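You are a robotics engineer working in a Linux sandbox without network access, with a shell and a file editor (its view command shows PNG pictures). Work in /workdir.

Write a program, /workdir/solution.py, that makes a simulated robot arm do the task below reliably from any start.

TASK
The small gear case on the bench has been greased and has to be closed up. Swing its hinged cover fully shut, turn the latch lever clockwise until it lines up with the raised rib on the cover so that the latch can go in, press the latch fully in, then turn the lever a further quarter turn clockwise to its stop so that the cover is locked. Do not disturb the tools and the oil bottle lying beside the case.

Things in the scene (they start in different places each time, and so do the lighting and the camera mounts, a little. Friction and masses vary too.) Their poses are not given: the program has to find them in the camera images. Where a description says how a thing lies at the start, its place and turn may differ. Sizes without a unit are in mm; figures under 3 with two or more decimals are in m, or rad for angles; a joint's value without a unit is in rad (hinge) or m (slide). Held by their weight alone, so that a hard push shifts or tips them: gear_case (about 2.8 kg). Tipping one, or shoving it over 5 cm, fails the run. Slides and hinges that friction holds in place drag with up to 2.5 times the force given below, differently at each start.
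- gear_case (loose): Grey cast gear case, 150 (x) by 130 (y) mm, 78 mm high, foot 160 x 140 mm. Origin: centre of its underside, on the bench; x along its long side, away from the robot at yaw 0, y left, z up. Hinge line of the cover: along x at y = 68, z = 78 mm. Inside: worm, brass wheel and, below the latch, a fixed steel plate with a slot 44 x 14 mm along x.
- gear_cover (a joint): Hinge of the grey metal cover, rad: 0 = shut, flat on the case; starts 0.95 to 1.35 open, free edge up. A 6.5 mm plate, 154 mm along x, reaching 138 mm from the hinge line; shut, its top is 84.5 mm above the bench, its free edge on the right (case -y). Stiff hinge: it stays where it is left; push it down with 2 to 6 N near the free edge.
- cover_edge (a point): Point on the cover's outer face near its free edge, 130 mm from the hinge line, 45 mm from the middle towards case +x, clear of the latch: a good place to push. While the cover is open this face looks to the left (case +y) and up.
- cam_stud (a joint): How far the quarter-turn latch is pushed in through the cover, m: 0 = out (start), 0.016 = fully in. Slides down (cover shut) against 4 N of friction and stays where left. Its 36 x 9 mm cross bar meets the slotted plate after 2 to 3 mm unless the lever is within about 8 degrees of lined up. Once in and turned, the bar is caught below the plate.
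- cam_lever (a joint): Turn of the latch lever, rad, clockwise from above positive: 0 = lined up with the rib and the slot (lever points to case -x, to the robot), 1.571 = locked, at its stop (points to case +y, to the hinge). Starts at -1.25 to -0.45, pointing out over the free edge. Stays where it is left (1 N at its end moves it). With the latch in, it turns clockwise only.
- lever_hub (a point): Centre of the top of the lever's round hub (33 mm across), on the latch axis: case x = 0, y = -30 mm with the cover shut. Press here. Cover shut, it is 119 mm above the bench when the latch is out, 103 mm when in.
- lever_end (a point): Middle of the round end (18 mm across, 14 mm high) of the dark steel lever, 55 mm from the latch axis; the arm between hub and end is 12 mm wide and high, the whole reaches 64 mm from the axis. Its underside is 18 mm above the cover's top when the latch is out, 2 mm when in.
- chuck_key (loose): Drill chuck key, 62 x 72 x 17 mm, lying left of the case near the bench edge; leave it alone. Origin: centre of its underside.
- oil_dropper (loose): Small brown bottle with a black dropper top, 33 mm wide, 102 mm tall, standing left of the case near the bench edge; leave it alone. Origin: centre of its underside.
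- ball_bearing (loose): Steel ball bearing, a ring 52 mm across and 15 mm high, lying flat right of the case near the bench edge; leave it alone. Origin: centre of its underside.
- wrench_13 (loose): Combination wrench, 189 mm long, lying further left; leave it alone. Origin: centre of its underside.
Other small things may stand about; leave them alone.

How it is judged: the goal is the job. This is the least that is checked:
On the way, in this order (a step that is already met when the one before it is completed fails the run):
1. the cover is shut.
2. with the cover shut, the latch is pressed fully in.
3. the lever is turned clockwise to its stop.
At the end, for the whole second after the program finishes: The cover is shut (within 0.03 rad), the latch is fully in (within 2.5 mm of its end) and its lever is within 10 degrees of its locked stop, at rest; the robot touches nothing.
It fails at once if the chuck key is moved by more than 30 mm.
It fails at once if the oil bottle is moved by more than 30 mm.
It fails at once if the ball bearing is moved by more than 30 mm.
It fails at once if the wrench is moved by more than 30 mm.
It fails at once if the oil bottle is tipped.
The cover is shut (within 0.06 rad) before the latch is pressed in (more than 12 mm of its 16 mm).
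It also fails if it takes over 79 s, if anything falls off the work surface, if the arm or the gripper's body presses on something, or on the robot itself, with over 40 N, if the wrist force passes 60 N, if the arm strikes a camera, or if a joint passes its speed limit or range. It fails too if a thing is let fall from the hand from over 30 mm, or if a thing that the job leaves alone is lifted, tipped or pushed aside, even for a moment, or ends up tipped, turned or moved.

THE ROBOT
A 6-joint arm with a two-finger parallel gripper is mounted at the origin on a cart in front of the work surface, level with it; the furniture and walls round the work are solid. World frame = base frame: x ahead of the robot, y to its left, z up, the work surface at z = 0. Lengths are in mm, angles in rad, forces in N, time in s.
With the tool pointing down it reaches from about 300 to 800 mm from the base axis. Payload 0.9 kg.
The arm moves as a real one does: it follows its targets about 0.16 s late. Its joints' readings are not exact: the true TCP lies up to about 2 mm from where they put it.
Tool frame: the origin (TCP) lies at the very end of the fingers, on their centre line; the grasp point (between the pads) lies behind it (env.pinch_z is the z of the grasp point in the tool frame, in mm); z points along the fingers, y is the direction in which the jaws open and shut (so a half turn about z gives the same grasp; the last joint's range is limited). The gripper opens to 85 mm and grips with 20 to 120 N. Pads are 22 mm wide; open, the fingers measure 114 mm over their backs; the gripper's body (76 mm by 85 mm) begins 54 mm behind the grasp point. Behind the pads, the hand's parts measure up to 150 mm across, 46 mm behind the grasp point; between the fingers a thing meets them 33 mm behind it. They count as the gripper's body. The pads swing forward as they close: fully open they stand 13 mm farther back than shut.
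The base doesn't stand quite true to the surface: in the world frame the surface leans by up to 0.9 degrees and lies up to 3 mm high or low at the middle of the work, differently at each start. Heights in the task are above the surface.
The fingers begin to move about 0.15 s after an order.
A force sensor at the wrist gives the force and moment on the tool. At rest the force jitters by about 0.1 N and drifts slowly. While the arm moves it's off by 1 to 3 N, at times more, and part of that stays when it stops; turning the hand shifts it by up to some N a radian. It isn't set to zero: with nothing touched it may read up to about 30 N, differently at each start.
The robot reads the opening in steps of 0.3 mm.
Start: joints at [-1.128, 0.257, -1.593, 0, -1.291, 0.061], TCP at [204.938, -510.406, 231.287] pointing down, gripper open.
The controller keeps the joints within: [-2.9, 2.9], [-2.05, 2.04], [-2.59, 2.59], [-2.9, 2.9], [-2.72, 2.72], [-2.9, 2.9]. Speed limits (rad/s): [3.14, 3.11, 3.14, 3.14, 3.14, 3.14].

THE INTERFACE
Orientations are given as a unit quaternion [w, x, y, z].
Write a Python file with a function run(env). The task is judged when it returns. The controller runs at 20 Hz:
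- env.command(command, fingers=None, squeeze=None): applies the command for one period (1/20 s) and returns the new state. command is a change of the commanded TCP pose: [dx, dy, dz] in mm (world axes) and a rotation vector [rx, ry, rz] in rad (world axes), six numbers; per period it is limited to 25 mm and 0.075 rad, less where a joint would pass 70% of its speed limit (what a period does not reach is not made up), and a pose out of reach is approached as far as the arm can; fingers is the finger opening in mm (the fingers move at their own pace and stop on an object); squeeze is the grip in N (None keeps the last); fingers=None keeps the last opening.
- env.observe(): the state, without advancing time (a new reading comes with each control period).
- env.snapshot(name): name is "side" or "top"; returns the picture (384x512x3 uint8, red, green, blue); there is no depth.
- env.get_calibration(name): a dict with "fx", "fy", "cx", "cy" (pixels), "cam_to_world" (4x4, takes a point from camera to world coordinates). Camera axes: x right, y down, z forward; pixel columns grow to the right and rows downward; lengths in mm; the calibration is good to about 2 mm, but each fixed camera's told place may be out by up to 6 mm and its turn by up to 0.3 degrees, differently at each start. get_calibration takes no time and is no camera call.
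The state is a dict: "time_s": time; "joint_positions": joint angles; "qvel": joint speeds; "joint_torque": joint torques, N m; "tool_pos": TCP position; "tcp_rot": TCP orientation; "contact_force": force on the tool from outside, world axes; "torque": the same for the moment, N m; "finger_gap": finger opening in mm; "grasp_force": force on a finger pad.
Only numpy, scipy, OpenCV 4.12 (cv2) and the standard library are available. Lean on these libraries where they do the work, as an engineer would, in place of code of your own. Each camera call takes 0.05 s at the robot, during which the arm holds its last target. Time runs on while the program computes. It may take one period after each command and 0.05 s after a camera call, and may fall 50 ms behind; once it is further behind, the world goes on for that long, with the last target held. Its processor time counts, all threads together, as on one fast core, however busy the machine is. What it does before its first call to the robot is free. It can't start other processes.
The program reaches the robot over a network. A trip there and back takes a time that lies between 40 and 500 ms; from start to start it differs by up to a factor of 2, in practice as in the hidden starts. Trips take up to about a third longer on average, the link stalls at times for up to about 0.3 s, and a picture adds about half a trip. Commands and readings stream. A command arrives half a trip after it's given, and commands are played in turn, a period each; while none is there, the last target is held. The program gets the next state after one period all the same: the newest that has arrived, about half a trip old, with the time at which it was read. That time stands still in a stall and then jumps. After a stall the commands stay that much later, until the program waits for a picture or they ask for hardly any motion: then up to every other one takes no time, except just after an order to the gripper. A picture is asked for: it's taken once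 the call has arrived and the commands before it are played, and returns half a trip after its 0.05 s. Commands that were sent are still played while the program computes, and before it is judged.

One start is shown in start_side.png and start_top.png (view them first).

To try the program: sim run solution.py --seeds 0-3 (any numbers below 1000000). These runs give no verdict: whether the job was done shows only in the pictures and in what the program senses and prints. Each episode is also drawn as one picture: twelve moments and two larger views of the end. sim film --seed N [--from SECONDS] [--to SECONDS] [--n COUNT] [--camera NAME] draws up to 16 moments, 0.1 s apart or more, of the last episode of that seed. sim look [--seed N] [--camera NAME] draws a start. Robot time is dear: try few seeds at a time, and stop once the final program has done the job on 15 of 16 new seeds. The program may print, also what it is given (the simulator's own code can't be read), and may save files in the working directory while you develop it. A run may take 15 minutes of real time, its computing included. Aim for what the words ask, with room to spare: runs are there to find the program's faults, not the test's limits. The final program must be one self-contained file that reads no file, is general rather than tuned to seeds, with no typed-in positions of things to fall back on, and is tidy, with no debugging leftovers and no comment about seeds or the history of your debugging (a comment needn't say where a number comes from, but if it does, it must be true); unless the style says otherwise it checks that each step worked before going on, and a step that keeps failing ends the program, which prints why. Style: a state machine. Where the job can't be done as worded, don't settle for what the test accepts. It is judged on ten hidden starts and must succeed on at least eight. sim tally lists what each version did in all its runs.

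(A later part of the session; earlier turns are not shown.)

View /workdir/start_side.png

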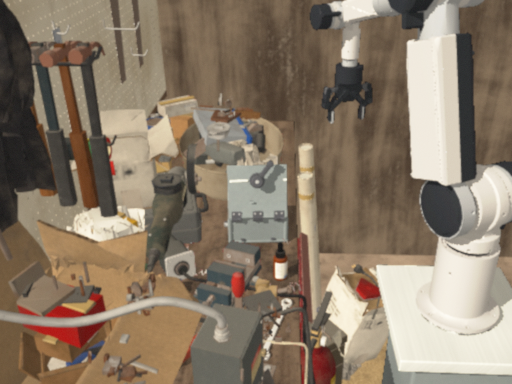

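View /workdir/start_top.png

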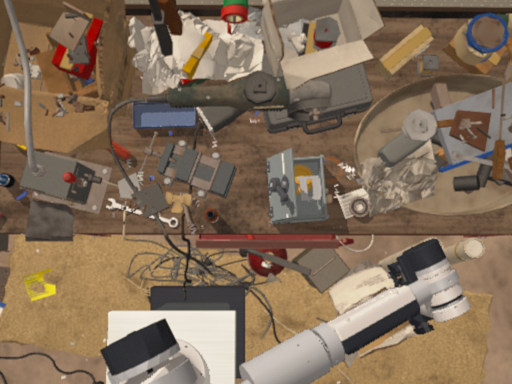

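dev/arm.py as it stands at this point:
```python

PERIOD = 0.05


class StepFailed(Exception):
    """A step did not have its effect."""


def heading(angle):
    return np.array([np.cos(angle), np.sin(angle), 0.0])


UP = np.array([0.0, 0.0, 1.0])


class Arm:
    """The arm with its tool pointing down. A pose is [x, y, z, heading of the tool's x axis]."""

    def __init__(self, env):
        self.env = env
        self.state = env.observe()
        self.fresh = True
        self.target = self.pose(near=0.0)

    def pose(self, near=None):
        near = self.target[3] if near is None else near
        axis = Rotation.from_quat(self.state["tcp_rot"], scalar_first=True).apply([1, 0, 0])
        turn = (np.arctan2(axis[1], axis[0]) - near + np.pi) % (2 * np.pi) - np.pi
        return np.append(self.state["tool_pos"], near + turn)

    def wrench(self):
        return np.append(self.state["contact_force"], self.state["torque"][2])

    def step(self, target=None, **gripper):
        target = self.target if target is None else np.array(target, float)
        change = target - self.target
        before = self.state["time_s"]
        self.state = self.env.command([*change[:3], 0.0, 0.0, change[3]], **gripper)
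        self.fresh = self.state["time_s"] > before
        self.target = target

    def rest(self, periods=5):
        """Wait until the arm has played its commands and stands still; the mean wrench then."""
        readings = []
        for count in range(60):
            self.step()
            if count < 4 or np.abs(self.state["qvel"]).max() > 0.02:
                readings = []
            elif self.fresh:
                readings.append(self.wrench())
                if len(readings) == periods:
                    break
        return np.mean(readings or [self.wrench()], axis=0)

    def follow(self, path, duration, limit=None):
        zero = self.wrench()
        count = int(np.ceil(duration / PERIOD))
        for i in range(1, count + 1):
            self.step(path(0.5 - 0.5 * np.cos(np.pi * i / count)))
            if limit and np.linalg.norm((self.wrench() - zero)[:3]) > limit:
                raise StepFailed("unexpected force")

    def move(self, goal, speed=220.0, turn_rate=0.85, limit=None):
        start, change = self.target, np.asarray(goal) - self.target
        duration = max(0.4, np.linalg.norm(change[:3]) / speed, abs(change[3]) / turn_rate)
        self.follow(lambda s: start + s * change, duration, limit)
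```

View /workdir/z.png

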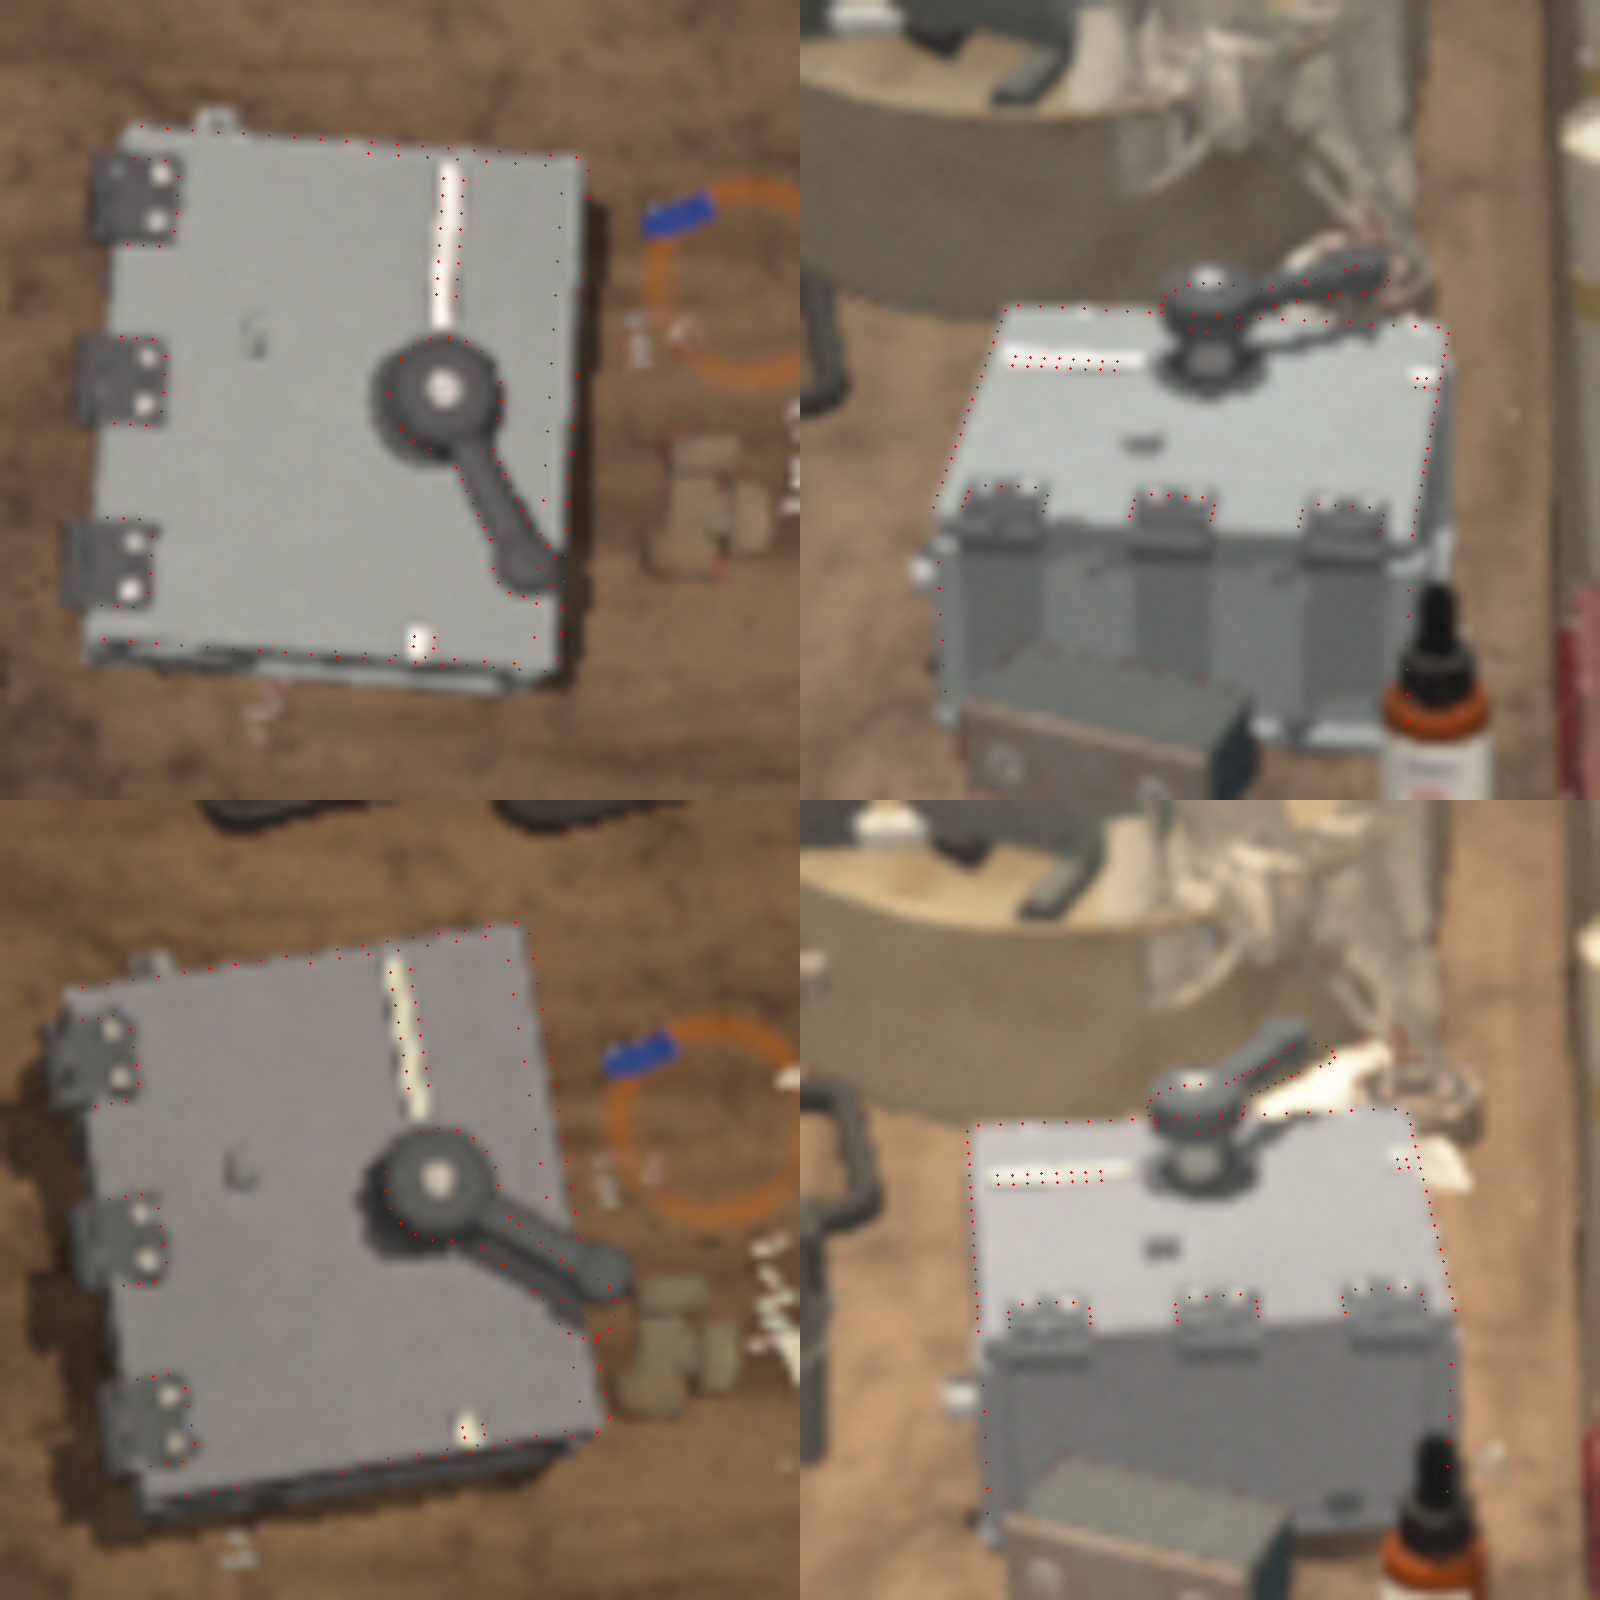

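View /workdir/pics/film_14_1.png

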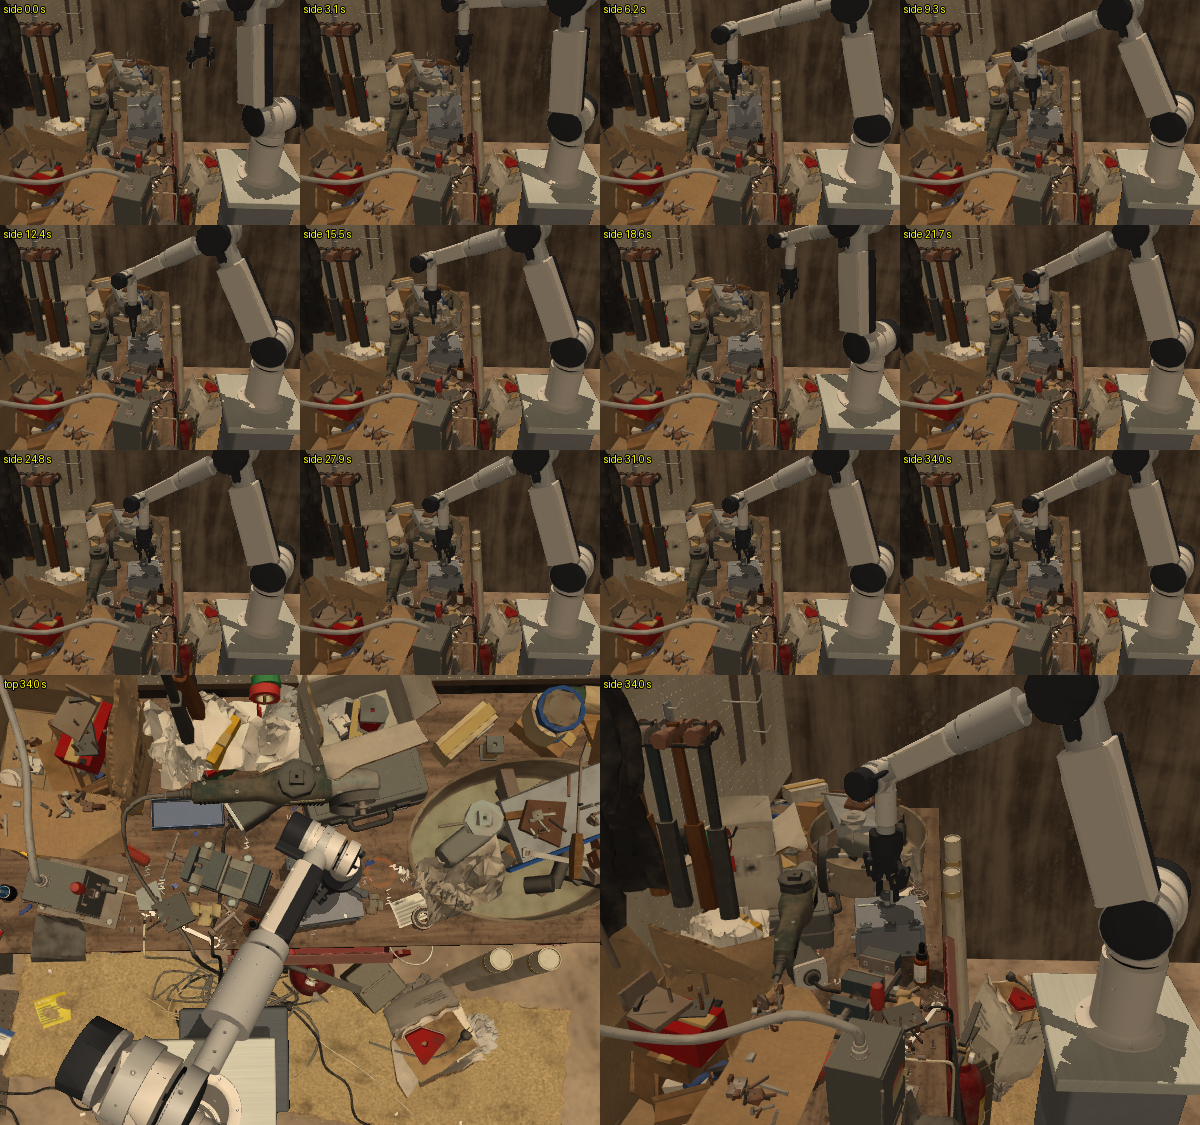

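```bash
cd /workdir; cat > solution.py <<'E'
"""Shut the gear case's cover and lock its quarter-turn latch.

A model of the case is fitted to both camera pictures. The closed fingers push the cover shut, which
also gives its height. The lever's hub is then found by touch and gripped; in that one grip the lever
is lined up, the latch is pressed in and the lever is turned to its stop. The cameras check the result.
Units: mm, rad, N, N m, s.
"""
import cv2
import numpy as np
from scipy.optimize import least_squares, minimize
from scipy.spatial.transform import Rotation

cv2.setNumThreads(1)

# ---------------------------------------------------------------- the gear case

HINGE_Y, HINGE_Z = 68.0, 78.0
COVER_HALF_X, COVER_REACH, COVER_THICK = 77.0, 138.0, 6.5
COVER_TOP = HINGE_Z + COVER_THICK
LATCH_FROM_HINGE, LATCH_TRAVEL = 98.0, 16.0
HUB_RADIUS, LEVER_LENGTH = 16.5, 55.0
LEVER_HEIGHT = 25.0  # of its middle over the cover's top, latch out
LOCKED = np.pi / 2

# Entries of a scene vector: the case's pose, its three joints, and the shift in pixels of the side
# picture against the top picture, as both cameras are a little off their told poses.
X, Y, Z, YAW, COVER, LEVER, LATCH, SHIFT_U, SHIFT_V = range(9)
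SCENE_UNIT = np.array([3, 3, 3, 0.04, 0.05, 0.08, 3, 1, 1])

# Parts and their coordinates. BODY: the case's own. LID: along the hinge, away from it, off the inner
# face. HANDLE: along the lever, across it, up from its middle.
BODY, LID, HANDLE = range(3)
DARK, ANY, BRIGHT = -1, 0, 1


def to_world(scenes, part, points):
    """World positions, shaped (scene, point, 3), of points fixed to the given part or parts."""
    s = np.atleast_2d(scenes).T[:, :, None]
    a, b, c = np.atleast_2d(points).T
    handle, body = np.equal(part, HANDLE), np.equal(part, BODY)
    cos, sin = np.cos(s[LEVER]), np.sin(s[LEVER])
    x = np.where(handle, -a * cos - b * sin, a)
    r = np.where(handle, LATCH_FROM_HINGE - a * sin + b * cos, b)
    n = np.where(handle, COVER_THICK + LEVER_HEIGHT - s[LATCH] + c, c)
    cos, sin = np.cos(s[COVER]), np.sin(s[COVER])
    y = np.where(body, b, HINGE_Y - r * cos + n * sin)
    z = np.where(body, c, HINGE_Z + r * sin + n * cos)
    cos, sin = np.cos(s[YAW]), np.sin(s[YAW])
    return np.stack([s[X] + x * cos - y * sin, s[Y] + x * sin + y * cos, s[Z] + z], axis=-1)


def hub_position(scene):
    return to_world(scene, HANDLE, [0, 0, 0])[0, 0]


def varied(scene, entries, values):
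    """Copies of a scene with the given entries set to each of the values."""
    scenes = np.tile(scene, (len(values), 1))
    scenes[:, entries] = values
    return scenes


# ---------------------------------------------------------------- vision

EDGE = np.dtype([("part", int), ("point", float, 3), ("tangent", float, 3), ("inward", float, 3),
                 ("shade", float), ("half_height", float)])


def line(part, start, end, inward, shade, count, half_height=0.0):
    """Samples of a straight edge; shade says how its inner side compares with its outer side."""
    start, span = np.array(start, float), np.subtract(end, start)
    return [(part, start + span * (i + 0.5) / count, span / np.linalg.norm(span), inward, shade, half_height)
            for i in range(count)]


def arc(centre, radius, angles, shade, half_height=0.0):
    """Samples of the rim of a disc on the handle."""
    return [(HANDLE, np.add(centre, (radius * c, radius * s, 0)), (-s, c, 0), (-c, -s, 0), shade, half_height)
            for c, s in zip(np.cos(angles), np.sin(angles))]


def edge_model(camera, is_open):
    """The edges that a camera sees: cover outline, rib, hinge leaves, lever, hub screw and walls."""
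    w, reach, n, rib = COVER_HALF_X, COVER_REACH, COVER_THICK, LATCH_FROM_HINGE
    edges = line(LID, (-w, reach, n), (w, reach, n), (0, -1, 0), ANY, 20)
    for s in (-1, 1):
        edges += line(LID, (s * w, 0, n), (s * w, reach, n), (-s, 0, 0), ANY, 18)
        edges += line(LID, (28, rib + 3 * s, n + 2), (70, rib + 3 * s, n + 2), (0, -s, 0), BRIGHT, 8)
        edges += line(LID, (-74, rib + 3 * s, n + 2), (-68, rib + 3 * s, n + 2), (0, -s, 0), BRIGHT, 2)
        edges += line(HANDLE, (19, 6 * s, 0), (46, 6 * s, 0), (0, -s, 0), DARK, 7, 4)
    for x in (-54.5, 0, 54.5):
        edges += line(LID, (x - 11, 16, n + 2), (x + 11, 16, n + 2), (0, -1, 0), DARK, 4)
        for s in (-1, 1):
            edges += line(LID, (x + 13 * s, 0, n + 2), (x + 13 * s, 14, n + 2), (-s, 0, 0), DARK, 3)
    edges += arc((0, 0, 0), HUB_RADIUS, np.linspace(0.7, 2 * np.pi - 0.7, 14), DARK, 5)
    edges += arc((LEVER_LENGTH, 0, 0), 9, np.linspace(-1.9, 1.9, 9), DARK, 5)
    edges += arc((0, 0, 9), 5, np.arange(10) * np.pi / 5, BRIGHT)
    if camera == "side":
        for s in (-1, 1):
            edges += line(BODY, (76 * s, 66, 10), (76 * s, 66, 70), (-s, 0, 0), ANY, 6)
    elif is_open:
        edges += line(BODY, (-72, -63, HINGE_Z), (72, -63, HINGE_Z), (0, 1, 0), ANY, 14)
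        for s in (-1, 1):
            edges += line(BODY, (75 * s, -62, HINGE_Z), (75 * s, 0, HINGE_Z), (-s, 0, 0), ANY, 7)
    return np.array(edges, EDGE)


def sample(image, pixels):
    return cv2.remap(image, pixels.astype(np.float32), None, cv2.INTER_LINEAR)


class View:
    """One camera picture, and how well scenes agree with it."""

    def __init__(self, name, picture, calibration, is_open):
        self.name = name
        self.edges = edge_model(name, is_open)
        self.focal = np.array([calibration["fx"], calibration["fy"]])
        self.centre = np.array([calibration["cx"], calibration["cy"]])
        self.pose = np.asarray(calibration["cam_to_world"], float)
        log = np.log(picture.astype(np.float32) + 12)
        grey = log.mean(axis=2, keepdims=True)
        self.image = np.dstack([grey, 1.5 * (log - grey)])  # brightness, and colour given more weight
        self.maps = {}

    def project(self, points):
        local = (points - self.pose[:3, 3]) @ self.pose[:3, :3]
        return local[..., :2] / local[..., 2:] * self.focal + self.centre

    def pixels(self, scenes, part, points):
        shift = np.atleast_2d(scenes)[:, None, SHIFT_U:] if self.name == "side" else 0
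        return self.project(to_world(scenes, part, points)) + shift

    def gradients(self, blur):
        """The brightness gradient and the colour structure tensor."""
        if blur not in self.maps:
            image = cv2.GaussianBlur(self.image, (0, 0), blur)
            gx, gy = (cv2.Scharr(image, -1, *d, scale=np.hypot(blur, 1) / 32) for d in ((1, 0), (0, 1)))
            tensor = [np.einsum("ijk,ijk->ij", a, b) for a, b in ((gx, gx), (gx, gy), (gy, gy))]
            self.maps[blur] = np.dstack([gx[..., 0], gy[..., 0]]), np.dstack(tensor)
        return self.maps[blur]

    def outline(self, scenes, edges):
        """Pixel positions and inward normals of edges; a thick part shows its outermost rim."""
        steps = (0, edges["tangent"], edges["inward"], np.outer(edges["half_height"], (0, 0, 1)))
        points = np.vstack([edges["point"] + step for step in steps])
        at, along, inside, rim = np.split(self.pixels(scenes, np.tile(edges["part"], 4), points), 4, axis=1)
        normal = (along - at)[..., ::-1] * (1, -1)
        normal /= np.linalg.norm(normal, axis=-1, keepdims=True) + 1e-9
        normal *= np.sign((normal * (inside - at)).sum(axis=-1, keepdims=True))
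        return at - normal * np.abs((normal * (rim - at)).sum(axis=-1, keepdims=True)), normal

    def support(self, scenes, blur, stride=1):
        """For each scene, the mean evidence (at most 1) of picture edges under the model's edges."""
        edges = self.edges[::stride]
        at, normal = self.outline(scenes, edges)
        g, t = (sample(image, at) for image in self.gradients(blur))
        nx, ny = normal[..., 0], normal[..., 1]
        signed = (g[..., 0] * nx + g[..., 1] * ny) * edges["shade"]
        across = np.abs(t[..., 0] * nx * nx + 2 * t[..., 1] * nx * ny + t[..., 2] * ny * ny)
        lengthwise = np.abs(t[..., 0] + t[..., 2] - across)
        strength = np.where(edges["shade"] == ANY, np.sqrt(across), signed) - 0.5 * np.sqrt(lengthwise)
        return (strength / (np.abs(strength) + 0.08)).mean(axis=1)

    def lever_match(self, scene, angles):
        """For each lever angle, how much more the lever's top has the hub's colour than its surroundings.

        Going by colour keeps the lever apart from its shadow, whose edges look much the same.
        """
        ring = [(10.5 * np.cos(a), 10.5 * np.sin(a), 7) for a in np.arange(16) * np.pi / 8]
        colour = np.median(sample(self.image, self.pixels(scene, HANDLE, ring))[0], axis=0)
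        stations = [(a, 6) for a in range(24, 46, 3)] + [(a, 8.5) for a in range(51, 60, 2)]
        points = [(a, b, 4) for a, half in stations for b in (0, half - 2.5, 2.5 - half, half + 3, -half - 3)]
        seen = sample(self.image, self.pixels(varied(scene, LEVER, angles), HANDLE, points))
        alike = 1 / (1 + ((seen - colour) ** 2).sum(axis=-1) / 0.12 ** 2)
        return alike @ np.tile([2, 1, 1, -1, -1], len(stations)) / (4 * len(stations))


def fit_score(views, scenes, blur, stride=1):
    """Edge evidence summed over the views, less a small price for disagreement between the cameras."""
    return sum(v.support(scenes, blur, stride) for v in views) - 5e-4 * (scenes[:, SHIFT_U:] ** 2).sum(axis=1)


def refine(views, scene, free, blurs=(1.6, 0.7)):
    """Fit the free entries from coarse to fine. Returns the scene and its mean score per view."""
    scene, unit, count = scene.copy(), SCENE_UNIT[free], len(free)
    probes = 0.15 * np.vstack([np.eye(count), -np.eye(count)])

    def cost(values, blur):
        f = -fit_score(views, varied(scene, free, (values + probes) * unit), blur)
        return f.mean(), (f[:count] - f[count:]) / 0.3

    for blur in blurs:
        best = minimize(cost, scene[free] / unit, args=(blur,), jac=True, method="L-BFGS-B",
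                        options={"maxfun": 25, "ftol": 1e-4})
        scene[free] = best.x * unit
    return scene, -best.fun / len(views)


def candidates(side, count):
    """Likely scenes: the open cover's markings are matched in the side picture all over the arm's reach."""
    gradient = side.gradients(1.6)[0]
    gradient = gradient / (np.linalg.norm(gradient, axis=2, keepdims=True) + 0.05)
    places = np.mgrid[300:800:5.0, -750:750:8.0, 0:1].reshape(3, -1).T
    places = places[np.linalg.norm(places, axis=1) < 800]
    on_lever = (side.edges["part"] == HANDLE) & (side.edges["point"][:, 0] > HUB_RADIUS)
    edges = side.edges[(side.edges["shade"] != ANY) & ~on_lever][::2]
    found = []
    for yaw in np.linspace(-0.6, 0.6, 9):
        for cover in (1.0, 1.25):
            scene = np.array([0, 0, 0, yaw, cover, -0.85, 0, 0, 0])
            at = side.project(to_world(scene, edges["part"], edges["point"]) + places[:, None])
            scene[:3] = places.mean(axis=0)
            expected = side.outline(scene, edges)[1][0] * edges["shade"][:, None]
            scores = sample(gradient, at).reshape(len(places), -1) @ expected.ravel()
            scene[:3] = places[scores.argmax()]
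            found.append((scores.max(), scene))
    return [scene for _, scene in sorted(found, key=lambda f: -f[0])[:count]]


def fit_open_case(top, side):
    """Find the open case without any earlier estimate. Returns the scene and its score."""
    fits = []
    for scene in candidates(side, 4):
        scenes = varied(scene, LEVER, np.arange(-1.5, 0, 0.05))
        scene = scenes[fit_score([side], scenes, 1.6).argmax()]
        scene, _ = refine([side], scene, [X, Y, YAW, COVER, LEVER], [1.6])
        # The side picture gives depth poorly: search under the top camera, the hub's side pixel held.
        entries = [X, Y, YAW, COVER]
        offsets = np.mgrid[-20:21:4, -28:29:4, -0.1:0.11:0.1, -0.2:0.21:0.1].reshape(4, -1).T
        scenes = varied(scene, entries, scene[entries] + offsets)
        scenes[:, SHIFT_U:] = (side.pixels(scene, HANDLE, [0, 0, 0]) - side.pixels(scenes, HANDLE, [0, 0, 0]))[:, 0]
        scene = scenes[fit_score([top, side], scenes, 1.6, 3).argmax()]
        fits.append(refine([top, side], scene, [X, Y, YAW, COVER, LEVER, SHIFT_U, SHIFT_V]))
    return max(fits, key=lambda f: f[1])


def fit_shut_case(top, side, expected):
    """Measure the case anew near where it is expected, whatever its lever and latch have done."""
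    views, pose = [top, side], [X, Y, YAW, SHIFT_U, SHIFT_V]
    offsets = np.mgrid[-16:17:4, -16:17:4, -0.15:0.16:0.05].reshape(3, -1).T
    scenes = varied(expected, pose[:3], expected[pose[:3]] + offsets)
    scene, _ = refine(views, scenes[fit_score(views, scenes, 1.6, 2).argmax()], pose)
    scenes = varied(scene, [LEVER, LATCH], np.mgrid[-1.5:1.8:0.06, 0:LATCH_TRAVEL + 1:4].reshape(2, -1).T)
    scene = scenes[fit_score(views, scenes, 1.6).argmax()]
    return refine(views, scene, pose + [COVER, LEVER, LATCH], [0.7])


def between_cameras(top, side, scene):
    """The scene moved to the place that shares the disagreement between the two cameras."""
    def misses(offset):
        moved = hub_position(scene) + (*offset, 0)
        return np.hstack([v.project(moved) - v.pixels(scene, HANDLE, [0, 0, 0])[0, 0] for v in (top, side)])

    return varied(scene, [X, Y], [scene[:2] + least_squares(misses, np.zeros(2)).x])[0]


# ---------------------------------------------------------------- the arm

PERIOD = 0.05
UP, TURN = np.eye(4)[2:]
MOMENT_ARM = 0.2  # m from the force sensor to the fingertips


class StepFailed(Exception):
    """A step did not have its effect."""


def level(angle):
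    """The level unit displacement of a pose in the given direction."""
    return np.array([np.cos(angle), np.sin(angle), 0.0, 0.0])


class Arm:
    """The arm with its tool pointing down. A pose is x, y, z and the heading of the tool's x axis."""

    def __init__(self, env):
        self.env = env
        self.state = env.observe()
        self.fresh = True  # whether the last period brought a new reading
        self.target = np.zeros(4)
        self.target = self.pose()

    def pose(self):
        axis = Rotation.from_quat(self.state["tcp_rot"], scalar_first=True).apply([1, 0, 0])
        off = (np.arctan2(axis[1], axis[0]) - self.target[3] + np.pi) % (2 * np.pi) - np.pi
        return np.append(self.state["tool_pos"], self.target[3] + off)

    def wrench(self):
        return np.append(self.state["contact_force"], self.state["torque"])

    def step(self, change=np.zeros(4), **gripper):
        before = self.state["time_s"]
        self.state = self.env.command([*change[:3], 0.0, 0.0, change[3]], **gripper)
        self.fresh = self.state["time_s"] > before
        self.target = self.target + change

    def rest(self, count=4):
        """Wait until arm and fingers stand still. Returns the mean wrench of that many readings."""
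        readings, fresh_periods = [], 0
        for _ in range(60):
            gap = self.state["finger_gap"]
            self.step()
            if not self.fresh:
                continue
            fresh_periods += 1
            moving = np.abs(self.state["qvel"]).max() > 0.02 or abs(self.state["finger_gap"] - gap) > 0.5
            readings = [] if moving or fresh_periods < 5 else readings + [self.wrench()]
            if len(readings) == count:
                return np.mean(readings, axis=0)
        raise StepFailed("the arm does not come to rest")

    def follow(self, path, duration, limit=None):
        """Run smoothly along path(0..1); give up if the force changes by more than the limit."""
        zero, count = self.wrench(), int(np.ceil(duration / PERIOD))
        for i in range(1, count + 1):
            self.step(path(0.5 - 0.5 * np.cos(np.pi * i / count)) - self.target)
            while limit and not self.fresh:
                self.step()
            if limit and np.linalg.norm((self.wrench() - zero)[:3]) > limit:
                self.relax()
                raise StepFailed("the hand met something in its way")

    def move(self, goal, speed=250.0, limit=None):
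        start, span = self.target, goal - self.target
        duration = max(0.3, np.linalg.norm(span[:3]) / speed, abs(span[3]) / 0.9)
        self.follow(lambda s: start + s * span, duration, limit)

    def relax(self):
        """Take the load off by making the pose that was reached the target."""
        self.move(self.pose())

    def advance(self, velocity, duration, stop, zero=None):
        """Move steadily, waiting whenever the link stalls, until stop(wrench) holds. Returns whether it did.

        Given the unloaded wrench as zero, the hand gives way to sideways force on its fingertips. That force
        is taken from the moments, which drift far less than the force readings as the hand turns.
        """
        while duration > 0:
            change = np.zeros(4)
            if self.fresh:
                if stop(self.wrench()):
                    return True
                change = velocity * min(PERIOD, duration)
                duration -= PERIOD
                if zero is not None:
                    mx, my = (self.wrench() - zero)[3:5]
                    change[:2] += np.clip(0.3 * np.array([-my, mx]) / MOMENT_ARM, -4, 4) * PERIOD
            self.step(change)
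        return False


# ---------------------------------------------------------------- the job

MIN_SCORE = 0.25  # of a fit that is believed
LEVER_ANGLES = np.arange(-1.5, 1.8, 0.01)
PUSH_X, PUSH_FROM_HINGE = 50.0, 122.0  # where the fingertips press on the cover
CLEAR_OF_OPEN, CLEAR_OF_SHUT = 290.0, 160.0  # travel heights
FEEL_HEIGHT, GRIP_HEIGHT = 18.0, 23.0  # TCP over the cover's top, latch out
WIDE_GAP = 70.0
PRESS_FORCE, STOP_TORQUE = 17.0, 0.3
SLOT_SEARCH = (0.0, 0.18, -0.18, 0.36, -0.36)  # lever angles to try, round the one believed lined up
MAX_FAILURES, TIME_LIMIT = 3, 74.0


class Job:
    """The state machine: each state is a method that returns the next state, or None when all is done."""

    def __init__(self, env):
        self.env, self.arm = env, Arm(env)
        self.lookout = self.arm.target.copy()  # from here the arm hides the case from neither camera
        self.seen = None  # the scene as it fits the pictures
        self.scene = None  # the scene in the arm's own coordinates
        self.lever_evidence = 0.0  # from earlier pictures, for as long as the lever is untouched
        self.unloaded = None  # wrench before the hub was gripped
        self.failures = {}

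    def run(self):
        state = self.locate
        while state:
            if self.arm.state["time_s"] > TIME_LIMIT:
                return self.give_up(f"no time is left for {state.__name__}")
            try:
                state = state()
            except StepFailed as failure:
                name = state.__name__
                self.failures[name] = self.failures.get(name, 0) + 1
                print(f"{name} failed: {failure}")
                if self.failures[name] >= MAX_FAILURES:
                    return self.give_up(f"{name} keeps failing")
                state = self.locate if self.scene is None else self.withdraw
        print("Done: the cover is shut and locked.")

    def give_up(self, reason):
        print(f"Giving up: {reason}.")
        if self.scene is not None:
            self.let_go()

    def look(self, is_open):
        pictures = {name: self.env.snapshot(name) for name in ("top", "side")}
        return [View(name, p, self.env.get_calibration(name), is_open) for name, p in pictures.items()]

    def travel_height(self):
        return CLEAR_OF_OPEN if self.scene[COVER] > 0.1 else CLEAR_OF_SHUT

    def go_over(self, pose):
        """Rise clear of the case, then travel to above the pose."""
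        arm, height = self.arm, self.travel_height()
        if arm.target[2] < height - 1:
            arm.move(arm.target + (height - arm.target[2]) * UP, 150)
        arm.move(pose + max(0.0, height - pose[2]) * UP)

    def let_go(self):
        arm = self.arm
        if arm.state["finger_gap"] > HUB_RADIUS:
            arm.step(fingers=WIDE_GAP)
            for _ in range(30):
                if arm.state["finger_gap"] < WIDE_GAP - 10:
                    arm.step()
        arm.move(arm.target + max(0.0, self.travel_height() - arm.target[2]) * UP, 150)

    def locate(self):
        """Find the case with its cover open."""
        top, side = self.look(is_open=True)
        seen, score = fit_open_case(top, side)
        if score < MIN_SCORE:
            raise StepFailed(f"no gear case in the pictures (score {score:.2f})")
        self.seen, self.scene = seen, between_cameras(top, side, seen)
        self.lever_evidence = side.lever_match(seen, LEVER_ANGLES)
        return self.shut_cover

    def shut_cover(self):
        """Push the cover round its hinge with the closed fingers until it meets the case."""
        arm, scene = self.arm, self.scene
        first, last = scene[COVER] + 0.3, 0.085

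        def on_arc(s):
            # Sliding a little towards the hinge makes friction hold the case down rather than tip it.
            point = (PUSH_X, PUSH_FROM_HINGE + 4 * (1 - s), COVER_THICK)
            swung = varied(scene, COVER, [first + s * (last - first)])
            return np.append(to_world(swung, LID, point), scene[YAW])

        arm.step(fingers=0.0, squeeze=40.0)
        self.go_over(on_arc(0))
        arm.move(on_arc(0), 120, limit=15)
        arm.follow(on_arc, 0.5 + 2.5 * (first - last), limit=25)
        dragging = arm.rest()
        scene[COVER] = self.seen[COVER] = 0.0
        if not arm.advance(-4 * UP, 5.5, lambda w: w[2] - dragging[2] > 9):
            raise StepFailed("the cover met no stop")
        arm.rest(2)
        scene[Z] = arm.pose()[2] - COVER_TOP
        return self.withdraw

    def withdraw(self):
        """Clear the cameras' view."""
        self.let_go()
        self.arm.move(self.lookout)
        return self.inspect if self.seen[COVER] < 0.1 else self.locate

    def inspect(self):
        """Measure cover, latch and lever, and choose what is left to do."""
        top, side = self.look(is_open=False)
        seen, score = fit_shut_case(top, side, self.seen)
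        if score < MIN_SCORE:
            raise StepFailed(f"the shut case is not where it was (score {score:.2f})")
        seen[LEVER] = LEVER_ANGLES[np.argmax(self.lever_evidence + top.lever_match(seen, LEVER_ANGLES))]
        print(f"Seen: cover {seen[COVER]:.3f} rad, latch {seen[LATCH]:.1f} mm, lever {seen[LEVER]:.2f} rad.")
        # The height found by touch is kept; the pictures cannot tell it from a camera's error.
        height = self.scene[Z]
        self.seen, self.scene = seen, between_cameras(top, side, seen)
        self.scene[Z] = height
        if seen[COVER] > 0.05:
            self.scene[Z] = 0.0
            return self.shut_cover
        self.scene[COVER] = 0.0
        latch_in = seen[LATCH] > LATCH_TRAVEL - 4
        if latch_in and seen[LEVER] > LOCKED - 0.12:
            return None
        self.scene[LATCH] = LATCH_TRAVEL if latch_in else 0.0
        return self.find_hub

    def hand_at_hub(self, height):
        """The pose at the hub with the jaws across the lever."""
        scene = self.scene
        z = scene[Z] + COVER_TOP + max(height - scene[LATCH], GRIP_HEIGHT - LATCH_TRAVEL)
        return np.array([*hub_position(scene)[:2], z, scene[YAW] - scene[LEVER]])

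    def feel_hub(self, gap):
        """Close the jaws slowly until one pad touches the hub.

        Returns the hub's offset from the TCP along the pads and across the jaws, or None if neither pad touches.
        """
        arm = self.arm
        zero = arm.rest(8)
        while np.linalg.norm((arm.wrench() - zero)[:2]) < 2.0:
            if gap < 2 * HUB_RADIUS + 1.5:
                return None
            gap -= 0.45 * arm.fresh
            arm.step(fingers=gap, squeeze=20.0)
        load = arm.rest(8) - zero
        along, across = (load[:2] @ level(arm.target[3] + turn)[:2] for turn in (0, np.pi / 2))
        if abs(across) < 1.5:
            return None
        pad = np.sign(across) * arm.state["finger_gap"] / 2
        # The moment about the tool axis tells where on the pad the force acts.
        return np.clip((1000 * load[5] + pad * along) / across, -12, 12), pad - np.sign(across) * HUB_RADIUS

    def find_hub(self):
        """Correct the hub's place by touch, until a touch lands near the middle of a pad."""
        arm = self.arm
        self.lever_evidence = 0.0
        arm.step(fingers=WIDE_GAP)
        self.go_over(self.hand_at_hub(FEEL_HEIGHT))
        arm.move(self.hand_at_hub(FEEL_HEIGHT + 28), 120)
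        arm.move(self.hand_at_hub(FEEL_HEIGHT), 25, limit=10)
        gap = WIDE_GAP
        for attempt in range(4):
            offset = self.feel_hub(gap)
            pose = arm.pose()
            forward, sideways = level(pose[3]), level(pose[3] + np.pi / 2)
            if offset is not None:
                hub = pose + offset[0] * forward + offset[1] * sideways
                self.scene[:2] += hub[:2] - hub_position(self.scene)[:2]
                if attempt > 0 and abs(offset[0]) < 5:
                    return self.grip_hub
            # Stand off centre so that only one pad touches next time.
            gap = 2 * HUB_RADIUS + 13
            side = 1 if offset is None else np.sign(offset[1])
            arm.step(fingers=max(gap, arm.state["finger_gap"] + 3))
            arm.move(self.hand_at_hub(FEEL_HEIGHT) - 3.5 * side * sideways, 20)
            arm.step(fingers=gap)
        raise StepFailed("the fingers do not find the hub")

    def grip_hub(self):
        arm = self.arm
        arm.step(fingers=arm.state["finger_gap"] + 4)
        arm.move(self.hand_at_hub(GRIP_HEIGHT), 20)
        self.unloaded = arm.rest()
        for gap in np.linspace(arm.state["finger_gap"], 2 * HUB_RADIUS - 3, 12):
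            arm.step(fingers=gap, squeeze=35.0)
        arm.step(fingers=0.0)
        arm.rest(2)
        if abs(arm.state["finger_gap"] - 2 * HUB_RADIUS) > 3:
            raise StepFailed(f"the jaws closed to {arm.state['finger_gap']:.1f} mm, not on the hub")
        return self.lock if self.scene[LATCH] else self.line_up

    def turn_lever(self, angle, rate):
        """Turn the gripped lever to an angle. Returns whether it was stopped on the way."""
        arm, span = self.arm, angle - self.scene[LEVER]
        heading, sign = arm.target[3], np.sign(span)
        stopped = arm.advance(-sign * rate * TURN, abs(span) / rate,
                              lambda w: sign * (w - self.unloaded)[5] > STOP_TORQUE, self.unloaded)
        self.scene[LEVER] += heading - arm.target[3]
        return stopped

    def line_up(self):
        """Turn the lever into line with the rib."""
        if self.turn_lever(0.0, 0.6):
            raise StepFailed("the lever jams before it is lined up")
        return self.press_latch

    def press_latch(self):
        """Press the latch to its end; if its bar lands on the plate, try lever angles to either side."""
        arm = self.arm
        for angle in SLOT_SEARCH:
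            self.turn_lever(angle, 0.6)
            zero = arm.rest()
            start = arm.pose()[2]
            stopped = arm.advance(-6 * UP, (LATCH_TRAVEL + 5) / 6, lambda w: w[2] - zero[2] > PRESS_FORCE,
                                  self.unloaded)
            arm.rest(2)
            depth = start - arm.pose()[2]
            arm.relax()
            if not stopped:
                raise StepFailed("the hub slips in the grip")
            if depth > LATCH_TRAVEL - 1.5:
                self.scene[LEVER], self.scene[LATCH] = 0.0, LATCH_TRAVEL
                return self.lock
            print(f"The latch stopped after {depth:.1f} mm; trying another lever angle.")
            arm.move(arm.target + (start - arm.target[2]) * UP, 15)
        raise StepFailed("the latch does not go in")

    def lock(self):
        """Turn the lever until its stop is felt."""
        arm = self.arm
        stopped = self.turn_lever(max(LOCKED - 0.2, self.scene[LEVER]), 0.6) or self.turn_lever(LOCKED + 0.3, 0.15)
        arm.rest(2)
        arm.relax()
        if not stopped or self.scene[LEVER] < LOCKED - 0.25:
            raise StepFailed(f"the lever's stop was not felt where it should be ({self.scene[LEVER]:.2f} rad)")
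        self.seen[[LEVER, LATCH]] = LOCKED, LATCH_TRAVEL
        return self.withdraw


def run(env):
    Job(env).run()
E
cat > dev/wrap.py <<'E'

def run(env):
    env=LogEnv(env); np.set_printoptions(precision=3,suppress=True,linewidth=170)
    job=Job(env)
    def trace(n):
        f=getattr(job,n)
        def g(*a):
            env.tag=n; r=f(*a)
            print('  %5.1f %-11s'%(job.arm.state['time_s'],n), r if n=='feel_hub' else job.scene[:7], '' if n=='feel_hub' else job.arm.pose()); return r
        g.__name__=n; setattr(job,n,g)
    for n in 'locate shut_cover inspect feel_hub find_hub grip_hub line_up press_latch lock'.split(): trace(n)
    try: job.run()
    finally: env.save()
E
cat > dev/go.sh <<'E'
cat solution.py dev/logenv.py dev/wrap.py > dev/logged.py; sim run dev/logged.py --seeds $1
E
sh dev/go.sh 1; python3 dev/plot.py f47eb9 18 60
```

View /workdir/z.png

```text
seed 1: ran (42.81 s, 1.48 s of it while the program computed)
  peaks (forces smoothed over 0.04 s; joint_speed as a share of its limit): {'wrist_N': 25.37, 'joint_speed': 0.31}
  printed:
        0.0 locate      [ 472.731 -270.871    0.       0.131    1.101   -0.954    0.   ] [ 204.822 -510.125  230.743   -1.189]
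       12.5 shut_cover  [ 472.731 -270.871   -1.238    0.131    0.      -0.954    0.   ] [ 529.307 -317.318   83.262    0.131]
    Seen: cover 0.004 rad, latch -0.5 mm, lever -0.93 rad.
       14.6 inspect     [ 471.82  -268.411   -1.238    0.134    0.      -0.93     0.   ] [ 220.961 -499.148  226.715   -1.118]
       23.7 feel_hub    (np.float64(-6.44838895602207), np.float64(-3.075499999999998)) 
       26.4 feel_hub    (np.float64(3.8976990648374903), np.float64(-2.0884999999999962)) 
       26.4 find_hub    [ 474.337 -273.005   -1.238    0.134    0.      -0.93     0.   ] [ 474.615 -305.13   102.348    1.064]
       28.2 grip_hub    [ 474.337 -273.005   -1.238    0.134    0.      -0.93     0.   ] [ 478.707 -303.077  107.159    1.064]
       29.7 line_up     [ 474.337 -273.005   -1.238    0.134    0.       0.       0.   ] [ 479.589 -304.151  107.232    0.266]
       34.1 press_latch [ 474.337 -273.005   -1.238    0.134    0.       0.      16.   ] [ 479.503 -304.795   90.829    0.132]
       38.7 lock        [ 474.337 -273.005   -1.238    0.134    0.       1.611   16.   ] [ 477.442 -306.476   90.926   -1.469]
    Seen: cover -0.002 rad, latch 23.4 mm, lever 1.64 rad.
       41.0 inspect     [ 471.768 -268.63    -1.238    0.133    0.       1.64    23.385] [ 221.815 -497.21   228.942   -1.211]
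    Done: the cover is shut and locked.
    key f47eb9
seed 1 drawn, picture: /workdir/pics/film_15_1.png
1 run
```

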